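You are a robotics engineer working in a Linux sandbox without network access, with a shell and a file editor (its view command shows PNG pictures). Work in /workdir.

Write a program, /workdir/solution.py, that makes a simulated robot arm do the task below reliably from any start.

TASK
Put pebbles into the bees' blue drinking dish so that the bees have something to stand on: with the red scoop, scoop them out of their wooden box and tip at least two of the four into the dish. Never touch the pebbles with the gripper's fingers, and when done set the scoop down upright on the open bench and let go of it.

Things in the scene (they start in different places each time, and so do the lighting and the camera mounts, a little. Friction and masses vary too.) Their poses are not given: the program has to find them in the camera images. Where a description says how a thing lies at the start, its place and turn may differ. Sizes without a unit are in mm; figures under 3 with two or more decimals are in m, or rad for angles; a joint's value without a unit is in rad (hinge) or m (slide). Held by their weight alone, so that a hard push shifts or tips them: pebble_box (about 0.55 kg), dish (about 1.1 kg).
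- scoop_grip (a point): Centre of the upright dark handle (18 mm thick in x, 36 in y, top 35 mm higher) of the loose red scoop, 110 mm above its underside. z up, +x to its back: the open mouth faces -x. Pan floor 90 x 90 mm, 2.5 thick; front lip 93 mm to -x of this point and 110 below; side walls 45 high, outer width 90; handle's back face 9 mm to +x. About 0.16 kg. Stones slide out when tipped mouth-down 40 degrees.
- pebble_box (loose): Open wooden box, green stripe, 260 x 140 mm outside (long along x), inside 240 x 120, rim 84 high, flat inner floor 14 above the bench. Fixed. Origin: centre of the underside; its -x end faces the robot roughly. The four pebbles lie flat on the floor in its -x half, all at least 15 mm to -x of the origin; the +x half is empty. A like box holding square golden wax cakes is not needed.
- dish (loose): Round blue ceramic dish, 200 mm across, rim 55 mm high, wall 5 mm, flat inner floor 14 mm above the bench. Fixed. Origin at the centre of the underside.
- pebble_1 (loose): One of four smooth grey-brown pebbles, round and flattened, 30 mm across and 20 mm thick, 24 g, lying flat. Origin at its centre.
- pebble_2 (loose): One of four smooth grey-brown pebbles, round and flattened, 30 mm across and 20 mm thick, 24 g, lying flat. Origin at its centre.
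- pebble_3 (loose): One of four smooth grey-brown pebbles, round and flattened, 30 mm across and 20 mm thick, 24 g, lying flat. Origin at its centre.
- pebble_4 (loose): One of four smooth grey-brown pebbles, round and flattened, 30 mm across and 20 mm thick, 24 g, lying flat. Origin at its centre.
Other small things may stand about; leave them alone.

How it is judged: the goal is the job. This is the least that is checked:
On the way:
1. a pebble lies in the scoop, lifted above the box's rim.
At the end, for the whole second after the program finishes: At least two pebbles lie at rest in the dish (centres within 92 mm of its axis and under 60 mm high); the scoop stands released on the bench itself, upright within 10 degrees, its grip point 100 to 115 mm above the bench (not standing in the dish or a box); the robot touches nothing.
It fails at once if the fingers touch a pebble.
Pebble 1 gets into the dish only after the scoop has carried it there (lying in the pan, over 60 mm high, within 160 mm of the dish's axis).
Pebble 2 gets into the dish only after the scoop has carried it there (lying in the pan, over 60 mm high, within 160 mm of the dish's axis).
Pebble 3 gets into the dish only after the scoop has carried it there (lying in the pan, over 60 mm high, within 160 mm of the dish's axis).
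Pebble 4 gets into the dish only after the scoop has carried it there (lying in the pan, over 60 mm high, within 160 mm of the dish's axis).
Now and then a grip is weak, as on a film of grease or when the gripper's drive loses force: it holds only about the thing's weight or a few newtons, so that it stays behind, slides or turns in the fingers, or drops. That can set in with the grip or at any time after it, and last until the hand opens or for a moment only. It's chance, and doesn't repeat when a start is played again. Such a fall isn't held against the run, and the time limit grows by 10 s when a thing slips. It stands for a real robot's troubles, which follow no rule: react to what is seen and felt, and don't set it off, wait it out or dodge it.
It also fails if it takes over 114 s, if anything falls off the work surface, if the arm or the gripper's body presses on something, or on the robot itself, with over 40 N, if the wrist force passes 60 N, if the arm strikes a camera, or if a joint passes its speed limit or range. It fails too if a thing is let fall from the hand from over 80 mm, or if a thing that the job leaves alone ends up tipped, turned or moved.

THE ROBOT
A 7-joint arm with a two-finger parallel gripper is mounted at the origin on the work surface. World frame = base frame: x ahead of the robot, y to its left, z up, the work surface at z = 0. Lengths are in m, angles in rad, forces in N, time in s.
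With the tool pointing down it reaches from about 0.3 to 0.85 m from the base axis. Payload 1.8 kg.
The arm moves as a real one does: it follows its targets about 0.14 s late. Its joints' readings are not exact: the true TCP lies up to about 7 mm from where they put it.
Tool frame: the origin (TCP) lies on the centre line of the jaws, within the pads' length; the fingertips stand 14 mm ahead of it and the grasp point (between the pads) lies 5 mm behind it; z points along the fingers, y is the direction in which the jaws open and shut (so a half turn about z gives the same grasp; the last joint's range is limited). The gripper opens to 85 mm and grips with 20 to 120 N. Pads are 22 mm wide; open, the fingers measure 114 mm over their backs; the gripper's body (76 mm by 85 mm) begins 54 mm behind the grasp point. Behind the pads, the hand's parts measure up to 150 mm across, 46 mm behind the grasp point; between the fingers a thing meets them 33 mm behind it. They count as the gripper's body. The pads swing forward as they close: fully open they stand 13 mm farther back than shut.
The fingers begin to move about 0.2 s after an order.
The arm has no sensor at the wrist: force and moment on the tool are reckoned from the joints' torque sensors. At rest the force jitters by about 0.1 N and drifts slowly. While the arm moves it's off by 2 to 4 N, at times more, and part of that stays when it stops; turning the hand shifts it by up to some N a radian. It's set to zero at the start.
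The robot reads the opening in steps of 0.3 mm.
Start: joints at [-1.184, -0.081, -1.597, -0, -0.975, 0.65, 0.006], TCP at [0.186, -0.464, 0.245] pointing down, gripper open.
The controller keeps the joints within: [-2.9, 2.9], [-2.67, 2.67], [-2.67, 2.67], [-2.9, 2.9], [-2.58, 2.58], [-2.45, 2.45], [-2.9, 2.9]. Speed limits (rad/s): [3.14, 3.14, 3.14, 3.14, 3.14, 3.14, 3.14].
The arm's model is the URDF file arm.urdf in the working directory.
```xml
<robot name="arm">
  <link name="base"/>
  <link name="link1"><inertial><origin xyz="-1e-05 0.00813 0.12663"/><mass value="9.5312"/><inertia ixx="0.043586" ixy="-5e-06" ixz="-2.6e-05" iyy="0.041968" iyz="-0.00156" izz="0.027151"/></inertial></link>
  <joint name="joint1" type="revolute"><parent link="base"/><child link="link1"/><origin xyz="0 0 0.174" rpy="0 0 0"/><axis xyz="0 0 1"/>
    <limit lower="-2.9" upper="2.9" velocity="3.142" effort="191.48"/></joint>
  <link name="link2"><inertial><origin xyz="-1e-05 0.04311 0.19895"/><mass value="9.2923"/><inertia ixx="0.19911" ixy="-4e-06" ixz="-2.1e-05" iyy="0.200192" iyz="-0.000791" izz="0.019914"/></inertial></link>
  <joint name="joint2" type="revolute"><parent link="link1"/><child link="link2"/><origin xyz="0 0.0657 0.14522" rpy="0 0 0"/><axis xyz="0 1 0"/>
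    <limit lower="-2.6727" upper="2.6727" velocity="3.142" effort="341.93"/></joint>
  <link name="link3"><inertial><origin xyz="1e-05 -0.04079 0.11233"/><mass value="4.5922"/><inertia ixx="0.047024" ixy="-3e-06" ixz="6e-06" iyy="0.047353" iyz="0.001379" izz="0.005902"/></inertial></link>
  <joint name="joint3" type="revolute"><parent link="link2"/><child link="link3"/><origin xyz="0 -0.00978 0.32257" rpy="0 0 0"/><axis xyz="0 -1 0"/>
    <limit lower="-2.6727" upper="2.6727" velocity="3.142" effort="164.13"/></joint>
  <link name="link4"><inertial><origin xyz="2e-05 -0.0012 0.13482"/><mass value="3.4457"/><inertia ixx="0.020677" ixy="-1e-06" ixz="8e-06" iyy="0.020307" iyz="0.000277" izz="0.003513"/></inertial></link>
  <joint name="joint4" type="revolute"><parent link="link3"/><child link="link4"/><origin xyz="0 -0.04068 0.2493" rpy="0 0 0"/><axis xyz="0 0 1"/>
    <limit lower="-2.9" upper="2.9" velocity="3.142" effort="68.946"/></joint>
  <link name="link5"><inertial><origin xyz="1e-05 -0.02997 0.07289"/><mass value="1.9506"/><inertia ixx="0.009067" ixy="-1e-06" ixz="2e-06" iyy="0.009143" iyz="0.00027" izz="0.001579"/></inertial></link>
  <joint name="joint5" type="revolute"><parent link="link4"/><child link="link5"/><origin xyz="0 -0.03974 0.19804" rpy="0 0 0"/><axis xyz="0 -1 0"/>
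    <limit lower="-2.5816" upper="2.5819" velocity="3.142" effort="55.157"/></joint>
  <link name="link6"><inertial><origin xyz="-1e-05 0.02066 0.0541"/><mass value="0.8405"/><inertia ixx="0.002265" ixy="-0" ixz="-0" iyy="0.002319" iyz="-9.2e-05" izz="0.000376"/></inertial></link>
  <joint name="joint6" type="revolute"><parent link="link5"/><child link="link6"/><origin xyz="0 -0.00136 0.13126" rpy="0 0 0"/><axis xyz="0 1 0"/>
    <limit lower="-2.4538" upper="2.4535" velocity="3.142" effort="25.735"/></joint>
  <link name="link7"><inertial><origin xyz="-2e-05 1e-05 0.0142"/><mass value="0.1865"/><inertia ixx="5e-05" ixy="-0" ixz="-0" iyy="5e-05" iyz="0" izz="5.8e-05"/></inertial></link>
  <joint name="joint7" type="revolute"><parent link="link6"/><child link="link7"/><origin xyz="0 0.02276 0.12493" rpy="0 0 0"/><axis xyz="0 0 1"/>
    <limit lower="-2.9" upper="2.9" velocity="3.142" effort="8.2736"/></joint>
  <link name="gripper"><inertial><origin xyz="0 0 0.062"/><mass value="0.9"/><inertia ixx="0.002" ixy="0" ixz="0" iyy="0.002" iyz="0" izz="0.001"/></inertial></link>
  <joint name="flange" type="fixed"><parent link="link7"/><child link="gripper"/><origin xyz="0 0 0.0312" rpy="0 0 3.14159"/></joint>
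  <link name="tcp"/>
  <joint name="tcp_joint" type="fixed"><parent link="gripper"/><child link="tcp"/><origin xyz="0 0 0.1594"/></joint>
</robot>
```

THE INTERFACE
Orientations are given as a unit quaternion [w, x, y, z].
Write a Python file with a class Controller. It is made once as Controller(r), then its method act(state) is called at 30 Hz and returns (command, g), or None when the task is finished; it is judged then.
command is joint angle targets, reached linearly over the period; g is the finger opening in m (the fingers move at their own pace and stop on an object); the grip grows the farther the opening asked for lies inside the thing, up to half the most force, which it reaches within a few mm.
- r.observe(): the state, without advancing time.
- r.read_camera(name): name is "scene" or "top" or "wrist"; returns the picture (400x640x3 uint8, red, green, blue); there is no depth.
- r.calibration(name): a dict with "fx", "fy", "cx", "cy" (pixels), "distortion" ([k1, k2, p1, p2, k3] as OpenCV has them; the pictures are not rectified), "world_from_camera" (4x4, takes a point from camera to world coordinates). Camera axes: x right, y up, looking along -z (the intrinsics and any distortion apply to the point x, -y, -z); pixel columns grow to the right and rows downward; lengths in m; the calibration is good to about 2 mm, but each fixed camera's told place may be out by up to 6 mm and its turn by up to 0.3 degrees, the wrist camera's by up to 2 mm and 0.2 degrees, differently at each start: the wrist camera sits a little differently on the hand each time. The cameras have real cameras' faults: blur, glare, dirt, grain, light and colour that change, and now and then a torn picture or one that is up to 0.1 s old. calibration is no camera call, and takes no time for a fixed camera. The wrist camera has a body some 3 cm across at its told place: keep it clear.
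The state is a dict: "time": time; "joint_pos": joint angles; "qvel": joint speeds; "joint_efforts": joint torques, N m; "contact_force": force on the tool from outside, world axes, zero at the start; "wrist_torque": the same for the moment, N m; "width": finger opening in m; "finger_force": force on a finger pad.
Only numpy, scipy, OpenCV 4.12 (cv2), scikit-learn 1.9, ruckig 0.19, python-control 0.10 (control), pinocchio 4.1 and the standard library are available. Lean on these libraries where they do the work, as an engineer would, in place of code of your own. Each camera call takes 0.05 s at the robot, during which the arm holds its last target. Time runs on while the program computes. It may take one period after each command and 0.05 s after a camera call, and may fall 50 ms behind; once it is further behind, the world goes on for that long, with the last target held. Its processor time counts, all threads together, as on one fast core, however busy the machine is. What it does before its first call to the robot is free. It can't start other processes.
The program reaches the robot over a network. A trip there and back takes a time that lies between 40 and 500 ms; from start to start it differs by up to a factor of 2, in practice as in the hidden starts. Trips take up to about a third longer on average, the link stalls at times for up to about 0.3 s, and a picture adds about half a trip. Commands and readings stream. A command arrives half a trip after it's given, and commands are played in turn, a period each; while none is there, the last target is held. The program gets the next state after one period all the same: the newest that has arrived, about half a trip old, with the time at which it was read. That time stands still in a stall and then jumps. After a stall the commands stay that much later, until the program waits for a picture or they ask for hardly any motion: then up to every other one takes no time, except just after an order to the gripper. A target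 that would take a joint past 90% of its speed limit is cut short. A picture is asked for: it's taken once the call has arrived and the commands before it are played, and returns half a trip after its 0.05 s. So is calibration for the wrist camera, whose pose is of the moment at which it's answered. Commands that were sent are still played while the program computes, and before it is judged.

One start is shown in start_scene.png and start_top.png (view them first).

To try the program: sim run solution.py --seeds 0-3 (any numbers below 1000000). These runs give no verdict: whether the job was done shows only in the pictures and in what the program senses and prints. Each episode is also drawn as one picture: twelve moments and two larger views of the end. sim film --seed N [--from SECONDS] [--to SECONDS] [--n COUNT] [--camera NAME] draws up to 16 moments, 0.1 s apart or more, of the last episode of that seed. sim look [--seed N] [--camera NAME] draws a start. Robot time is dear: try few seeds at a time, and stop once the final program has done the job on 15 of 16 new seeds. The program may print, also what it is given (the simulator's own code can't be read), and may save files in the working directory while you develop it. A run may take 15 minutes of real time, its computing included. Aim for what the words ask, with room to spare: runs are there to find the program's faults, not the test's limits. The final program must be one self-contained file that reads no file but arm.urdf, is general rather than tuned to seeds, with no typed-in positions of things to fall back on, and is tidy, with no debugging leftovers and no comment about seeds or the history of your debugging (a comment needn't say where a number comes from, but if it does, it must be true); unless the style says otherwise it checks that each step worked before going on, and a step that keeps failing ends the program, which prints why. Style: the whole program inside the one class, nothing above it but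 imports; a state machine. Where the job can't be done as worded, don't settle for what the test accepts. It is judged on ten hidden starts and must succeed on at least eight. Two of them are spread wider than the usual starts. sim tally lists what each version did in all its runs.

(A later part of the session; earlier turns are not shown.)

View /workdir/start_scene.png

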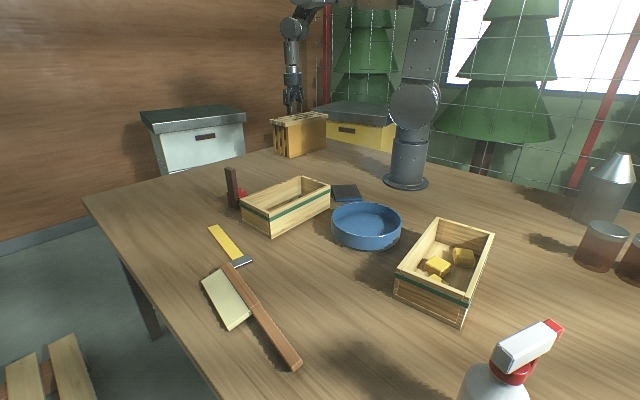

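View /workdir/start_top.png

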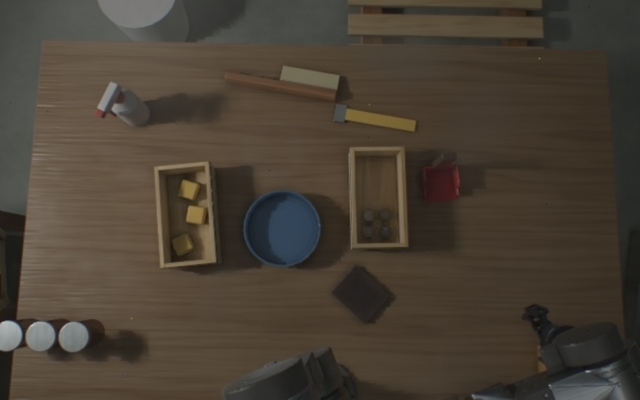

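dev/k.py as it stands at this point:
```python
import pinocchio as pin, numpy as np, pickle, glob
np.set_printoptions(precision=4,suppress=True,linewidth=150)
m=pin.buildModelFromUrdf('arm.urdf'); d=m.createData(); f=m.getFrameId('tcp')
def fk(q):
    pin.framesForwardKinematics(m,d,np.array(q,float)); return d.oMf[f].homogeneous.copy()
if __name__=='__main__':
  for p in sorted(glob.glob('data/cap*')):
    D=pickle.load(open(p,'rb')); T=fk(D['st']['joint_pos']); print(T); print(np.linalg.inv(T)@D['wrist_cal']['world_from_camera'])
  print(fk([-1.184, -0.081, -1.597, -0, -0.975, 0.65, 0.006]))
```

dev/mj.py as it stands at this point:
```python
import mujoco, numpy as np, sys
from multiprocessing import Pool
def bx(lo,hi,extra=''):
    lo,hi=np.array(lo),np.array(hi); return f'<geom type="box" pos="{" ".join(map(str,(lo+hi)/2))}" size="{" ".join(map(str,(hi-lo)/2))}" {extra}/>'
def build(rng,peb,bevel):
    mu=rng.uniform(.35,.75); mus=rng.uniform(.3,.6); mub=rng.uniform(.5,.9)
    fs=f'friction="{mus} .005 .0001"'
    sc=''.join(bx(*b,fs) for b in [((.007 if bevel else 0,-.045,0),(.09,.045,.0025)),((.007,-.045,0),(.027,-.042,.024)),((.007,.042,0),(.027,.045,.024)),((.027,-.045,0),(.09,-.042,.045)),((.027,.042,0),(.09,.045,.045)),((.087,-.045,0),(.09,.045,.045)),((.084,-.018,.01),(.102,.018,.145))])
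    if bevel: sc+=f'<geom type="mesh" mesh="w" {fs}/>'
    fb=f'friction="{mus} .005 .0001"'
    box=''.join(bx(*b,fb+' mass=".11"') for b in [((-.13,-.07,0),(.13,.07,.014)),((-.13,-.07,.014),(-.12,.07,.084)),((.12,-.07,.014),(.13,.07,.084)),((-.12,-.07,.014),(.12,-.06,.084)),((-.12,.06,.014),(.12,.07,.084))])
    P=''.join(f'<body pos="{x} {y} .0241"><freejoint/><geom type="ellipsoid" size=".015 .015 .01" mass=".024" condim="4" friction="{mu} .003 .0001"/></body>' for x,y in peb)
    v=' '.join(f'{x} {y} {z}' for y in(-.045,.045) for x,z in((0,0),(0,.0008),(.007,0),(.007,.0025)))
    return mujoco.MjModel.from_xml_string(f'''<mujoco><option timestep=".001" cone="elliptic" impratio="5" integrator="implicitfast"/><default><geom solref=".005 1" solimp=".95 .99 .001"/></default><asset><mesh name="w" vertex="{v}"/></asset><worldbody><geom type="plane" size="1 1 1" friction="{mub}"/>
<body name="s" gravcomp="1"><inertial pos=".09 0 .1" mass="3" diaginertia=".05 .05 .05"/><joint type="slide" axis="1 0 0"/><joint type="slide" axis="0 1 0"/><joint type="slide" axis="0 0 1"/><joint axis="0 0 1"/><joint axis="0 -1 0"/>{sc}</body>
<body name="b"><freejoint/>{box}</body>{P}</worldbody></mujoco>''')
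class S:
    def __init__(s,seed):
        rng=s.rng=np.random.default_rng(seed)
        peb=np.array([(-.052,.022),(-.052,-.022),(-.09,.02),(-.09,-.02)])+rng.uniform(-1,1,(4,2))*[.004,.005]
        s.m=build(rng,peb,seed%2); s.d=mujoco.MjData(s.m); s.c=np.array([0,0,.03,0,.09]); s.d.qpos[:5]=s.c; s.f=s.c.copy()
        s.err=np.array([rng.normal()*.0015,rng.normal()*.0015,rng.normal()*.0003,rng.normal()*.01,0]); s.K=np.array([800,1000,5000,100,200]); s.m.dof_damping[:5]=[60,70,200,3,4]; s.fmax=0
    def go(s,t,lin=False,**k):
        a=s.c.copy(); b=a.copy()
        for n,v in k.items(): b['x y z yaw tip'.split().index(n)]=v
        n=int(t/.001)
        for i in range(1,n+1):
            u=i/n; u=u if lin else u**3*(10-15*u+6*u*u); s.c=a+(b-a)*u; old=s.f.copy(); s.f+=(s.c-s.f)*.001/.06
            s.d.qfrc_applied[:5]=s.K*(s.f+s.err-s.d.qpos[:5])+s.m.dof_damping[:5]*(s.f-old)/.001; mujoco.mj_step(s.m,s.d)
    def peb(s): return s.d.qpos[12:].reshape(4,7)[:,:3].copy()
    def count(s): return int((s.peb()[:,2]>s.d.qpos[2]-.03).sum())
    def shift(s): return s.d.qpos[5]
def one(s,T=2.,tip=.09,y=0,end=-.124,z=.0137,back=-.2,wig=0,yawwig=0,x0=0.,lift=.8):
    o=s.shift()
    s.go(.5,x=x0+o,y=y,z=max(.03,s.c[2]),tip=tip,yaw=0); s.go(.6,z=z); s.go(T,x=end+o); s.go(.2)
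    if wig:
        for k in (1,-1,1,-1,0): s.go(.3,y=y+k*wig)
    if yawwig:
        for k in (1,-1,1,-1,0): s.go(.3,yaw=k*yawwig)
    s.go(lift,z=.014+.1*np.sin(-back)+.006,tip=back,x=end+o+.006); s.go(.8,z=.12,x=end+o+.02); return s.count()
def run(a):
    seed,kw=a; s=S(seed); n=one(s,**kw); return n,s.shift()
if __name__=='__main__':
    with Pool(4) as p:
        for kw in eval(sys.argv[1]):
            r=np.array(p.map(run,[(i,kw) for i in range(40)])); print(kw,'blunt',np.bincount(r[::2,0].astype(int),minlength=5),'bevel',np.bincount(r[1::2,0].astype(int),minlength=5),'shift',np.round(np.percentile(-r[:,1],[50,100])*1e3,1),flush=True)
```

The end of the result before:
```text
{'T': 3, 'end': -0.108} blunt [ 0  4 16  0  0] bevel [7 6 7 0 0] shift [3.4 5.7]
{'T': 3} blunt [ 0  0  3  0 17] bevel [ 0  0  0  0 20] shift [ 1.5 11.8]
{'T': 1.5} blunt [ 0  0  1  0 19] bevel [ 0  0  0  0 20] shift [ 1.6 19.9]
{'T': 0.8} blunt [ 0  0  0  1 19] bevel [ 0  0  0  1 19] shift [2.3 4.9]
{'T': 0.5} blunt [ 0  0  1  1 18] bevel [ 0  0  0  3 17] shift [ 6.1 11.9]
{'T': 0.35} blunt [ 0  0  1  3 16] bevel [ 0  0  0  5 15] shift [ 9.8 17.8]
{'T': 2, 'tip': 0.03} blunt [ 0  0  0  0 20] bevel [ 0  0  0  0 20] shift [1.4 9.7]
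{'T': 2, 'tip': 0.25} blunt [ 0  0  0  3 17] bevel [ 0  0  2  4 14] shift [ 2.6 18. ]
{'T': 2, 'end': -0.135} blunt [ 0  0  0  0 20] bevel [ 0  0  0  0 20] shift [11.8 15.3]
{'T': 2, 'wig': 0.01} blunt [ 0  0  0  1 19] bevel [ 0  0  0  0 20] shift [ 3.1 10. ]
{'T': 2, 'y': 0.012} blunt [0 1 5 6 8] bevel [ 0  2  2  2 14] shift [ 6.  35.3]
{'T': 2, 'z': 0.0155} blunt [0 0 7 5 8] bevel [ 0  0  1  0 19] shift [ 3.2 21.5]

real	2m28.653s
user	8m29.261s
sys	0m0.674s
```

```bash
cd /workdir; sed -i 's/mu=rng.uniform(.35,.75); mus=rng.uniform(.3,.6)/mu=rng.uniform(.1,.3); mus=rng.uniform(.35,.6)/; s/\[.004,.005\]/[.004,.007]/' dev/mj.py; time python dev/mj.py "[dict(T=3,end=-.108),dict(T=2.5),dict(T=1.2),dict(T=.7),dict(T=2,tip=.03),dict(T=1,tip=.03),dict(T=2,tip=.03,end=-.13),dict(T=2,tip=.03,wig=.01),dict(T=2,tip=.03,yawwig=.06)]"
```

```text
{'T': 3, 'end': -0.108} blunt [ 0  5 15  0  0] bevel [ 0  0 20  0  0] shift [2.4 5.1]
{'T': 2.5} blunt [ 0  1  4  1 14] bevel [ 0  0  5  2 13] shift [ 3.8 19.7]
{'T': 1.2} blunt [ 0  0  5  1 14] bevel [ 0  1  2  1 16] shift [ 2.7 15.9]
{'T': 0.7} blunt [ 0  2  1  1 16] bevel [ 0  0  0  0 20] shift [ 3.2 23.1]
{'T': 2, 'tip': 0.03} blunt [ 0  1  3  3 13] bevel [ 0  0  2  2 16] shift [ 2.2 19.9]
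{'T': 1, 'tip': 0.03} blunt [ 0  1  3  2 14] bevel [ 0  1  0  1 18] shift [ 2.6 22.5]
{'T': 2, 'tip': 0.03, 'end': -0.13} blunt [ 0  0  1  4 15] bevel [ 0  0  3  1 16] shift [ 7.5 17.7]
{'T': 2, 'tip': 0.03, 'wig': 0.01} blunt [ 0  0  1  3 16] bevel [ 0  0  2  1 17] shift [ 4.2 12.8]
{'T': 2, 'tip': 0.03, 'yawwig': 0.06} blunt [ 0  0  3  3 14] bevel [ 0  0  2  2 16] shift [ 4.6 19.9]

real	2m9.041s
user	7m20.667s
sys	0m0.486s
```

```bash
cd /workdir; cat > dev/vis.py <<'E'
import cv2
import numpy as np
import pinocchio as pin
from scipy.optimize import differential_evolution
from scipy.spatial.transform import Rotation


class Controller:
    # Solids as (low corner, high corner). The scoop's frame lies on its underside, below the grip point.
    PAN = (((-.093, -.045, 0), (-.003, .045, .0025)),
           ((-.086, -.045, 0), (-.066, -.042, .024)), ((-.086, .042, 0), (-.066, .045, .024)),
           ((-.066, -.045, 0), (-.003, -.042, .045)), ((-.066, .042, 0), (-.003, .045, .045)),
           ((-.006, -.045, 0), (-.003, .045, .045)))
    HANDLE = (((-.009, -.018, .01), (.009, .018, .145)),)
    SCOOP = PAN + HANDLE

    # ---- geometry

    @staticmethod
    def pose(x=0., y=0., z=0., yaw=0., tip=0.):
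        """A placement; a positive tip turns the -x side (the scoop's mouth) down."""
        T = np.eye(4)
        T[:3, :3] = Rotation.from_euler('ZY', [yaw, -tip]).as_matrix()
        T[:3, 3] = x, y, z
        return T

    @staticmethod
    def apply(T, points):
        return np.asarray(points) @ T[..., :3, :3].swapaxes(-1, -2) + (T[:3, 3] if T.ndim == 2 else T[:, None, :3, 3])

    @staticmethod
    def corners(solid):
        return np.array([[solid[i][0], solid[j][1], solid[k][2]] for i in (0, 1) for j in (0, 1) for k in (0, 1)])

    @staticmethod
    def along(segments, step):
        """Evenly spaced points on line segments, and their directions."""
        points, tangents = [], []
        for a, b in np.array(segments, float):
            length = np.linalg.norm(b - a)
            n = round(length / step)
            points += [a + (b - a) * (i + .5) / n for i in range(n)]
            tangents += [(b - a) / length] * n
        return np.array(points), np.array(tangents)

    def wireframe(self, solids):
        """Points on the convex edges of a union of solids, and the edges' directions."""
        points, tangents = self.along([(c[i], c[i | bit]) for c in map(self.corners, solids)
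                                       for bit in (1, 2, 4) for i in range(8) if not i & bit], .005)
        low, high = np.array(solids).transpose(1, 0, 2)
        probes = points[:, None, None] + self.corners(((-.0004,) * 3, (.0004,) * 3))[:, None]
        convex = ((probes > low) & (probes < high)).all(3).any(2).sum(1) <= 2
        return points[convex], tangents[convex]

    def blocked(self, view, points, T, solids):
        """Which world points are hidden from the camera by solids placed at T."""
        inverse = np.linalg.inv(T)
        eye = self.apply(inverse, view['world_from_camera'][:3, 3])
        rays = self.apply(inverse, points) - eye + 1e-9
        low, high = np.array(solids).transpose(1, 0, 2)
        a, b = (low + .0003 - eye) / rays[..., None, :], (high - .0003 - eye) / rays[..., None, :]
        enter, leave = np.minimum(a, b).max(-1), np.maximum(a, b).min(-1)
        return ((enter < leave) & (enter < 1) & (leave > 0)).any(-1)

    def visible(self, view, points):
        """Which world points lie in the picture and clear of the fingers."""
        pixels = self.project(view, points)
        seen = ((pixels > 4) & (pixels < np.array(view['image'].shape[1::-1]) - 5)).all(-1)
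        if 'hand' in view:
            gap = view['width'] / 2
            fingers = [((-x, min(s * gap, s * y), z0), (x, max(s * gap, s * y), z1)) for s in (1, -1)
                       for x, y, z0, z1 in ((.014, gap + .017, -.03, .017), (.021, .075, -.1, -.025))]
            seen &= ~self.blocked(view, points, view['hand'], fingers)
        return seen

    # ---- pictures

    @staticmethod
    def project(view, points):
        T = view['world_from_camera']
        p = (points - T[:3, 3]) @ T[:3, :3]
        x, y = -p[..., 0] / p[..., 2], p[..., 1] / p[..., 2]
        k1, k2, p1, p2, k3 = view['distortion']
        r2 = x * x + y * y
        gain = 1 + r2 * (k1 + r2 * (k2 + r2 * k3))
        u = x * gain + 2 * p1 * x * y + p2 * (r2 + 2 * x * x)
        v = y * gain + 2 * p2 * x * y + p1 * (r2 + 2 * y * y)
        return np.stack([u * view['fx'] + view['cx'], v * view['fy'] + view['cy']], -1)

    @staticmethod
    def sample(image, pixels):
        return cv2.remap(image, pixels.astype(np.float32), None, cv2.INTER_LINEAR, borderMode=cv2.BORDER_REPLICATE)

    @staticmethod
    def log_colour(image, blur=.8):
        return np.log(cv2.GaussianBlur(image.astype(np.float32), (0, 0), blur) + 12)

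    def redness(self, image):
        """Near 1 on the scoop's red and near 0 on wood, whatever the exposure."""
        r, g, b = cv2.split(self.log_colour(image))
        red = r + .7 * np.minimum(r, b) - 1.7 * g
        return np.tanh(np.maximum(red - np.median(red[g > np.percentile(g, 30)]), 0) / .35)

    def rectify(self, view, T, half_x, half_y, step):
        """The picture resampled on the xy plane of T (rows along x), and each cell's world point."""
        x, y = np.meshgrid(np.arange(-half_x, half_x + step / 2, step),
                           np.arange(-half_y, half_y + step / 2, step), indexing='ij')
        points = self.apply(T, np.dstack([x, y, 0 * x]))
        return self.sample(view['image'], self.project(view, points)), points

    def edge_pixels(self, view, T, points, tangents):
        """Where edge points fall in the picture, and the edges' normals there."""
        pixels = self.project(view, self.apply(T, points))
        t = self.project(view, self.apply(T, points + tangents * .001)) - pixels
        return pixels, t[..., ::-1] * [1, -1] / (np.hypot(t[..., :1], t[..., 1:]) + 1e-9)

    def align(self, T, slack, score, pivot=(0, 0, 0), rounds=30):
        """The best-scoring placement within slack (shifts, then turns about the pivot) of T, and its score."""
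        slack = np.array(slack, float)
        free = slack > 0

        def placed(x):
            twist = np.zeros((x.shape[1], 6))
            twist[:, free] = x.T
            D = np.tile(np.eye(4), (len(twist), 1, 1))
            D[:, :3, :3] = Rotation.from_rotvec(twist[:, 3:]).as_matrix()
            D[:, :3, 3] = twist[:, :3] + pivot - D[:, :3, :3] @ np.array(pivot)
            return T @ D

        best = differential_evolution(lambda x: -score(placed(x)), [(-s, s) for s in slack[free]], x0=0 * slack[free],
                                      vectorized=True, updating='deferred', maxiter=rounds, popsize=16, tol=.002,
                                      mutation=(.3, .9), recombination=.8, polish=False, rng=0)
        return placed(best.x[:, None])[0], -best.fun

    def scoop_score(self, view, T, span):
        """Scores placements near T by the red outline (sampled span pixels to each side) and by all edges in view."""
        points, tangents = self.wireframe(self.SCOOP)
        world = self.apply(T, points)
        seen = self.visible(view, world) & ~self.blocked(view, world, T, self.SCOOP)
        points, tangents = points[seen], tangents[seen]
        if len(points) < 20:
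            return lambda placements: np.zeros(len(placements))
        mask = np.zeros(view['image'].shape[:2], np.float32)
        for solid in self.SCOOP:
            hull = cv2.convexHull(np.int32(self.project(view, self.apply(T, self.corners(solid))) * 16))
            cv2.fillConvexPoly(mask, hull, 1 if solid in self.PAN else .5, shift=4)
        pixels, n = self.edge_pixels(view, T, points, tangents)
        side = np.trunc(np.subtract(*self.sample(mask, np.stack([pixels + 1.5 * n, pixels - 1.5 * n]))) * 1.2)
        rim = side != 0
        if 'red' not in view:
            colour = self.log_colour(view['image'])
            gx, gy = cv2.Sobel(colour, -1, 1, 0), cv2.Sobel(colour, -1, 0, 1)
            tensor = np.dstack([(gx * gx).sum(2), (gx * gy).sum(2), (gy * gy).sum(2)])
            energy = tensor[..., 0] + tensor[..., 2]
            view['edges'] = tensor / (cv2.GaussianBlur(energy, (0, 0), 2) + 4 * np.median(energy) + .01)[..., None]
            view['red'] = self.redness(view['image'])

        def score(placements):
            pixels, n = self.edge_pixels(view, placements, points, tangents)
            xx, xy, yy = cv2.split(self.sample(view['edges'], pixels))
            across = (xx - yy) * (n[..., 0] ** 2 - n[..., 1] ** 2) + 4 * xy * n[..., 0] * n[..., 1]
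            total = np.tanh(across).mean(1)
            if rim.any():
                p, inward = pixels[:, rim], n[:, rim] * side[rim, None]
                total += np.mean([self.sample(view['red'], p + k * inward) - self.sample(view['red'], p - k * inward)
                                  for k in (span / 3, span)], (0, 2))
            return total
        return score

    def fit_scoop(self, view, T, slack, pivot=(0, 0, .11)):
        T, _ = self.align(T, slack, self.scoop_score(view, T, 12), pivot, 20)
        fine = np.minimum(slack, (.004, .004, .006, .04, .04, .08))
        return self.align(T, fine, self.scoop_score(view, T, 4), pivot)

    def fit_box(self, view, T, slack, held=None):
        """Aligns the bright rim of the box; held is the placement of a scoop that may hide some of it."""
        loop = np.array([(1, 1), (-1, 1), (-1, -1), (1, -1), (1, 1)])
        outer, inner = (np.c_[ring, np.full(5, .084)] for ring in (loop * (.13, .07), loop[::-1] * (.12, .06)))
        points, tangents = self.along([*zip(outer, outer[1:]), *zip(inner, inner[1:])], .01)
        seen = self.visible(view, self.apply(T, points))
        if held is not None:
            seen &= ~self.blocked(view, self.apply(T, points), held, self.SCOOP)
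        light = self.log_colour(view['image']).mean(2)

        def score(placements):
            pixels, n = self.edge_pixels(view, placements, points[seen], tangents[seen])
            return np.mean([np.tanh((self.sample(light, pixels + k * n) - self.sample(light, pixels - k * n)) / .15)
                            for k in (1.2, 5)], (0, 2))
        return self.align(T, (slack, slack, 0, 0, 0, 4 * slack), score, rounds=40)

    def find_pebbles(self, view, T, half_x, half_y):
        """World centres of the grey discs of a pebble's size on the plane of T."""
        step, margin = .00125, .02
        image, points = self.rectify(view, T, half_x + margin, half_y + margin, step)
        colour = self.log_colour(image)
        chroma = colour.max(2) - colour.min(2)
        gx, gy = cv2.Sobel(colour, -1, 1, 0), cv2.Sobel(colour, -1, 0, 1)
        floor = .1 + 1.5 * np.median(np.sqrt((gx * gx + gy * gy).sum(2)))
        rings, duller = [], []
        for angle in np.linspace(0, 2 * np.pi, 24, endpoint=False):
            c, s = np.float32([np.cos(angle), np.sin(angle)])

            def shifted(a, radius):
                return cv2.warpAffine(a, np.float32([[1, 0, -c * radius / step], [0, 1, -s * radius / step]]), a.shape[::-1])
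            radial, around = np.linalg.norm(c * gx + s * gy, axis=2), np.linalg.norm(c * gy - s * gx, axis=2)
            edge = (radial - around) / (radial + around + floor)
            rings.append(np.maximum(shifted(edge, .0138), shifted(edge, .0152)))
            duller.append(np.tanh((shifted(chroma, .018) - shifted(chroma, .010)) / .1))
        score = np.mean(rings, 0) * np.clip(np.mean(duller, 0) * 2.5, 0, 1)
        border = round(margin / step)
        score, points = score[border:-border, border:-border].copy(), points[border:-border, border:-border]
        found = []
        for _ in range(6):
            _, peak, _, (column, row) = cv2.minMaxLoc(score)
            found.append((peak,points[row, column]))
            cv2.circle(score, (column, row), round(.021 / step), 0, -1)
        return found
E
cat > dev/t3.py <<'E'
import sys; sys.path.insert(0,'dev')
from vis import *
from k import fk
import pickle,glob,time
cv2.setNumThreads(1)
np.set_printoptions(precision=1,suppress=True)
c=Controller.__new__(Controller); ims=[]
def draw(v,T,k=2,h=125):
    im=v['image'][...,::-1]; pts=c.wireframe(c.SCOOP)[0]; w=c.apply(T,pts); w=w[c.visible(v,w)&~c.blocked(v,w,T,c.SCOOP)]
    px=c.project(v,w); o=(px.mean(0)-h).astype(int).clip(0,400-2*h); o[0]=px.mean(0)[0]-h
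    im=cv2.resize(im[o[1]:o[1]+2*h,o[0]:o[0]+2*h],(2*h*k,2*h*k),interpolation=cv2.INTER_CUBIC)
    for p in px: cv2.circle(im,tuple(((p-o+.5)*k).astype(int)),1,(0,255,0),-1)
    return im
def desc(T): return np.r_[T[:3,3]*1e3,np.degrees(pin.log3(T[:3,:3]))]
for f in sorted(glob.glob('data/e1*')):
    P=pickle.load(open(f,'rb'))['pics']; box,sc,dish=P['est']
    for k in ('scoop30','scoop20'):
        v=dict(P[k][1],image=P[k][0],hand=fk(P[k][2]['joint_pos']),width=.085); t=time.process_time()
        T,q=c.fit_scoop(v,c.pose(sc[0]+.045,sc[1]),(.03,.03,0,0,0,.7)); print(k,desc(T),round(q,2),round(time.process_time()-t,2))
        T2,q=c.fit_scoop(v,T,(.004,.004,.01,0,0,.1)); print('   ',desc(T2),round(q,2))
    ims.append(draw(v,T))
    for k in ('box30','box22'):
        v=dict(P[k][1],image=P[k][0],hand=fk(P[k][2]['joint_pos']),width=.085); t=time.process_time()
        T,q=c.fit_box(v,c.pose(box[0],box[1],0,box[2]),.025); print(k,desc(T),round(q,2),round(time.process_time()-t,2),[round(p[0],2) for p in c.find_pebbles(v,T@c.pose(z=.024),.11,.05)])
    v=dict(P['dish30'][1],image=P['dish30'][0]); print('dish',[round(p[0],2) for p in c.find_pebbles(v,c.pose(*dish,.024),.09,.09)])
for f in sorted(glob.glob('data/e2*')):
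    P=pickle.load(open(f,'rb'))['pics']; B,C,D,G=P['est']
    for k in list(P)[1:-1]:
        if k=='top2': continue
        v=dict(P[k][0],hand=fk(P[k][1]['joint_pos']),width=P[k][1]['width']); S=v['hand']@np.linalg.inv(G); ex=''
        if k in('scoop1','scoop2','open','end'):
            T,q=c.fit_scoop(v,C,(.03,.03,0,0,0,.7)); print(k,desc(T),round(q,2)); continue
        if k in('box','over','push3','tilt','up'):
            T,q=c.fit_box(v,B,.025,None if k=='box' else S); ex=('box',desc(np.linalg.inv(B)@T),round(q,2),[round(p[0],2) for p in c.find_pebbles(v,T@c.pose(z=.024),.11,.05)])
        if k in('poured','poured2'): ex=('dish',[round(p[0],2) for p in c.find_pebbles(v,D@c.pose(z=.024),.09,.09)])
        if k=='box': print(ex); continue
        T,q=c.fit_scoop(v,S,(.004,.015,.03,.3,0,0)); print(k,desc(np.linalg.inv(S)@T),round(q,2),[round(p[0],2) for p in c.find_pebbles(v,T@c.pose(-.055,0,.0125),.04,.032)][:3],ex)
        if k in('closed','lift2','push3','pour'): ims.append(draw(v,T))
ims.append(ims[0]*0)
cv2.imwrite('m.png',np.vstack([np.hstack(ims[i:i+4]) for i in (0,4,8)]))
E
python dev/t3.py
```

View /workdir/m.png

```text
scoop30 [ 514.7 -388.5   -0.     0.    -0.    -6.3] 1.04 0.2
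    [ 514.7 -388.6   -0.5    0.    -0.    -6.3] 1.04
scoop20 [ 514.  -388.1    0.     0.    -0.    -6.1] 0.99 0.16
    [ 514.  -388.2   -0.1    0.    -0.    -6.1] 0.99
box30 [ 487.3 -156.8    0.     0.    -0.   -13.1] 0.86 0.03 [0.56, 0.51, 0.48, 0.47, 0.27, 0.23]
box22 [ 486.3 -157.1    0.     0.    -0.   -13.2] 0.89 0.03 [0.56, 0.47, 0.45, 0.45, 0.25, 0.24]
dish [0.2, 0.16, 0.16, 0.15, 0.13, 0.13]
scoop30 [ 506.9 -373.6    0.     0.    -0.    -3.9] 0.79 0.15
    [ 506.9 -373.8   -1.3    0.    -0.    -4. ] 0.8
scoop20 [ 505.9 -372.9    0.     0.    -0.    -3.6] 0.95 0.16
    [ 505.5 -373.3   -1.8    0.    -0.    -4.3] 0.96
box30 [ 540.  -131.2    0.     0.    -0.   -13.9] 0.68 0.04 [0.25, 0.17, 0.16, 0.16, 0.12, 0.11]
box22 [ 539.8 -132.2    0.     0.    -0.   -14.1] 0.76 0.04 [0.47, 0.36, 0.32, 0.25, 0.17, 0.13]
dish [0.17, 0.16, 0.15, 0.14, 0.14, 0.13]
scoop30 [493.5 -81.    0.    0.    0.    0. ] 0.79 0.17
    [493.4 -80.7   1.2   0.    0.    0.2] 0.79
scoop20 [493.3 -81.3  -0.    0.    0.    0.1] 0.63 0.15
    [493.2 -80.5   2.8   0.    0.    0.5] 0.63
box30 [517.7 323.7   0.    0.   -0.   -7.9] 0.87 0.04 [0.53, 0.45, 0.42, 0.42, 0.2, 0.08]
box22 [517.3 322.9   0.    0.   -0.   -8. ] 0.79 0.04 [0.53, 0.43, 0.42, 0.41, 0.18, 0.15]
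dish [0.16, 0.15, 0.1, 0.09, 0.08, 0.08]
('box', array([-0.6, -0.1,  0. ,  0. ,  0. ,  0. ]), np.float64(0.88), [0.48, 0.47, 0.46, 0.36, 0.09, 0.09])
scoop1 [ 540.8 -275.2    0.     0.     0.    14.1] 1.07
scoop2 [ 540.2 -274.5    0.     0.     0.    14. ] 1.11
open [ 539.8 -275.5    0.     0.     0.    13.4] 0.99
closed [-2.2 -1.6  4.5  0.7 -0.   0. ] 1.02 [0.15, 0.09, 0.06] 
lift1 [-2.3 -1.5  4.2  0.7 -0.   0. ] 1.12 [0.13, 0.08, 0.04] 
lift2 [-2.6 -2.5  0.8 -0.2 -0.  -0. ] 1.27 [0.14, 0.12, 0.08] 
over [-2.2 -2.6  0.7  0.2  0.   0. ] 1.17 [0.12, 0.09, 0.04] ('box', array([-1.3, -1.3,  0. ,  0. , -0. , -0.2]), np.float64(0.8), [0.49, 0.41, 0.41, 0.36, 0.16, 0.16])
low [-2.4 -1.8  3.3  0.4  0.  -0. ] 0.98 [0.13, 0.09, 0.07] 
touch [-3.1 -2.2  3.1 -0.2  0.  -0. ] 0.95 [0.15, 0.09, 0.05] 
push1 [ -1.7 -10.6  -4.5  -8.4   0.    0. ] 0.81 [0.24, 0.13, 0.12] 
push2 [-2.5 -3.6  3.   1.1 -0.  -0. ] 0.8 [0.66, 0.24, 0.15] 
push3 [ -0.6 -10.6  -8.5  -0.4   0.    0. ] 0.82 [0.64, 0.28, 0.27] ('box', array([-4.2, -0.5,  0. ,  0. , -0. , -0.4]), np.float64(0.87), [0.7, 0.55, 0.44, 0.34, 0.15, 0.15])
tilt [-2.5 -2.7  5.4  1.6  0.  -0. ] 0.94 [0.68, 0.2, 0.11] ('box', array([-17.7,  -1.2,   0. ,   0. ,  -0. ,  -0.8]), np.float64(0.88), [0.57, 0.14, 0.11, 0.1, 0.1, 0.1])
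up [-2.6 -3.   0.9 -0.4 -0.   0. ] 1.28 [0.68, 0.13, 0.09] ('box', array([-16.7,  -1. ,   0. ,   0. ,  -0. ,  -0.9]), np.float64(0.88), [0.34, 0.25, 0.19, 0.19, 0.15, 0.14])
dish [-2.4 -2.6  2.1 -0.2  0.  -0. ] 1.3 [0.67, 0.14, 0.08] 
pour [-2.7 -2.3  0.9  0.1  0.  -0. ] 1.21 [0.23, 0.14, 0.14] 
poured [-3.  -2.4  2.7 -0.4  0.  -0. ] 1.09 [0.2, 0.13, 0.13] ('dish', [0.64, 0.16, 0.16, 0.15, 0.13, 0.12])
poured2 [-2.7 -2.8  1.1 -0.4  0.  -0. ] 1.32 [0.15, 0.09, 0.08] ('dish', [0.6, 0.18, 0.1, 0.09, 0.08, 0.08])
down [-2.4 -1.8  4.1  0.3  0.  -0. ] 1.01 [0.15, 0.09, 0.07] 
end [ 538.3 -277.9    0.     0.     0.    13.6] 1.03
('box', array([0.3, 0.3, 0. , 0. , 0. , 0.2]), np.float64(0.66), [0.56, 0.48, 0.41, 0.37, 0.16, 0.13])
scoop1 [493.4 -81.8   0.    0.   -0.   -0.1] 0.82
scoop2 [492.5 -81.5   0.    0.    0.    0. ] 1.06
open [492.8 -82.   -0.    0.   -0.   -0.3] 0.64
closed [ -1.6 -17.1 -15.7 -10.1   0.    0. ] 0.68 [0.14, 0.12, 0.07] 
lift1 [ -1.9 -16.3 -12.6  -9.6   0.    0. ] 0.59 [0.19, 0.11, 0.06] 
lift2 [ -1.4 -16.9 -14.7 -10.1   0.    0. ] 0.77 [0.18, 0.12, 0.11] 
over [-0.5 -1.2  1.6  2.1 -0.  -0. ] 0.81 [0.13, 0.12, 0.12] ('box', array([-0.4, -0.5,  0. ,  0. ,  0. ,  0.3]), np.float64(0.75), [0.47, 0.4, 0.37, 0.3, 0.15, 0.15])
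low [-0.3 -8.8  1.3 -2.4 -0.   0. ] 0.71 [0.15, 0.11, 0.07] 
touch [ -2.5 -11.3  -4.4  -8.6   0.    0. ] 0.87 [0.16, 0.11, 0.09] 
push1 [ -2.1 -13.5 -15.6  -8.5   0.    0. ] 0.85 [0.16, 0.16, 0.08] 
push2 [ -2.1 -13.3 -14.7  -8.6  -0.   -0. ] 0.79 [0.57, 0.14, 0.13] 
push3 [ -1.5 -13.8 -18.8  -7.9   0.    0. ] 0.81 [0.58, 0.25, 0.22] ('box', array([-9. ,  0.3,  0. ,  0. ,  0. ,  0.2]), np.float64(0.79), [0.64, 0.5, 0.43, 0.31, 0.18, 0.17])
tilt [ -1.7 -10.4   3.2  -9.2  -0.    0. ] 0.73 [0.52, 0.15, 0.13] ('box', array([ 6.1, -0.4,  0. ,  0. ,  0. ,  1.5]), np.float64(0.68), [0.46, 0.27, 0.15, 0.15, 0.14, 0.14])
up [ -0.3 -11.3  -0.8  -9.1   0.    0. ] 0.75 [0.56, 0.15, 0.15] ('box', array([-13.6,  -0.6,   0. ,   0. ,   0. ,   1.6]), np.float64(0.55), [0.2, 0.2, 0.15, 0.14, 0.13, 0.13])
dish [-0.2 -0.9  5.   1.4  0.  -0. ] 1.01 [0.58, 0.18, 0.07] 
pour [-1.2 -0.7  2.6  2.1 -0.  -0. ] 0.95 [0.21, 0.08, 0.08] 
poured [-0.8 -2.3  2.4  0.1 -0.   0. ] 0.87 [0.18, 0.1, 0.09] ('dish', [0.57, 0.22, 0.14, 0.13, 0.13, 0.12])
poured2 [-0.9 -2.2  0.7  1.1 -0.  -0. ] 0.99 [0.18, 0.07, 0.01] ('dish', [0.48, 0.15, 0.13, 0.12, 0.11, 0.1])
down [ -0.2 -20.1 -33.9  -9.5   0.    0. ] 0.7 [0.13, 0.1, 0.07] 
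end [491.6 -81.1  -0.    0.    0.    0.5] 0.66
```

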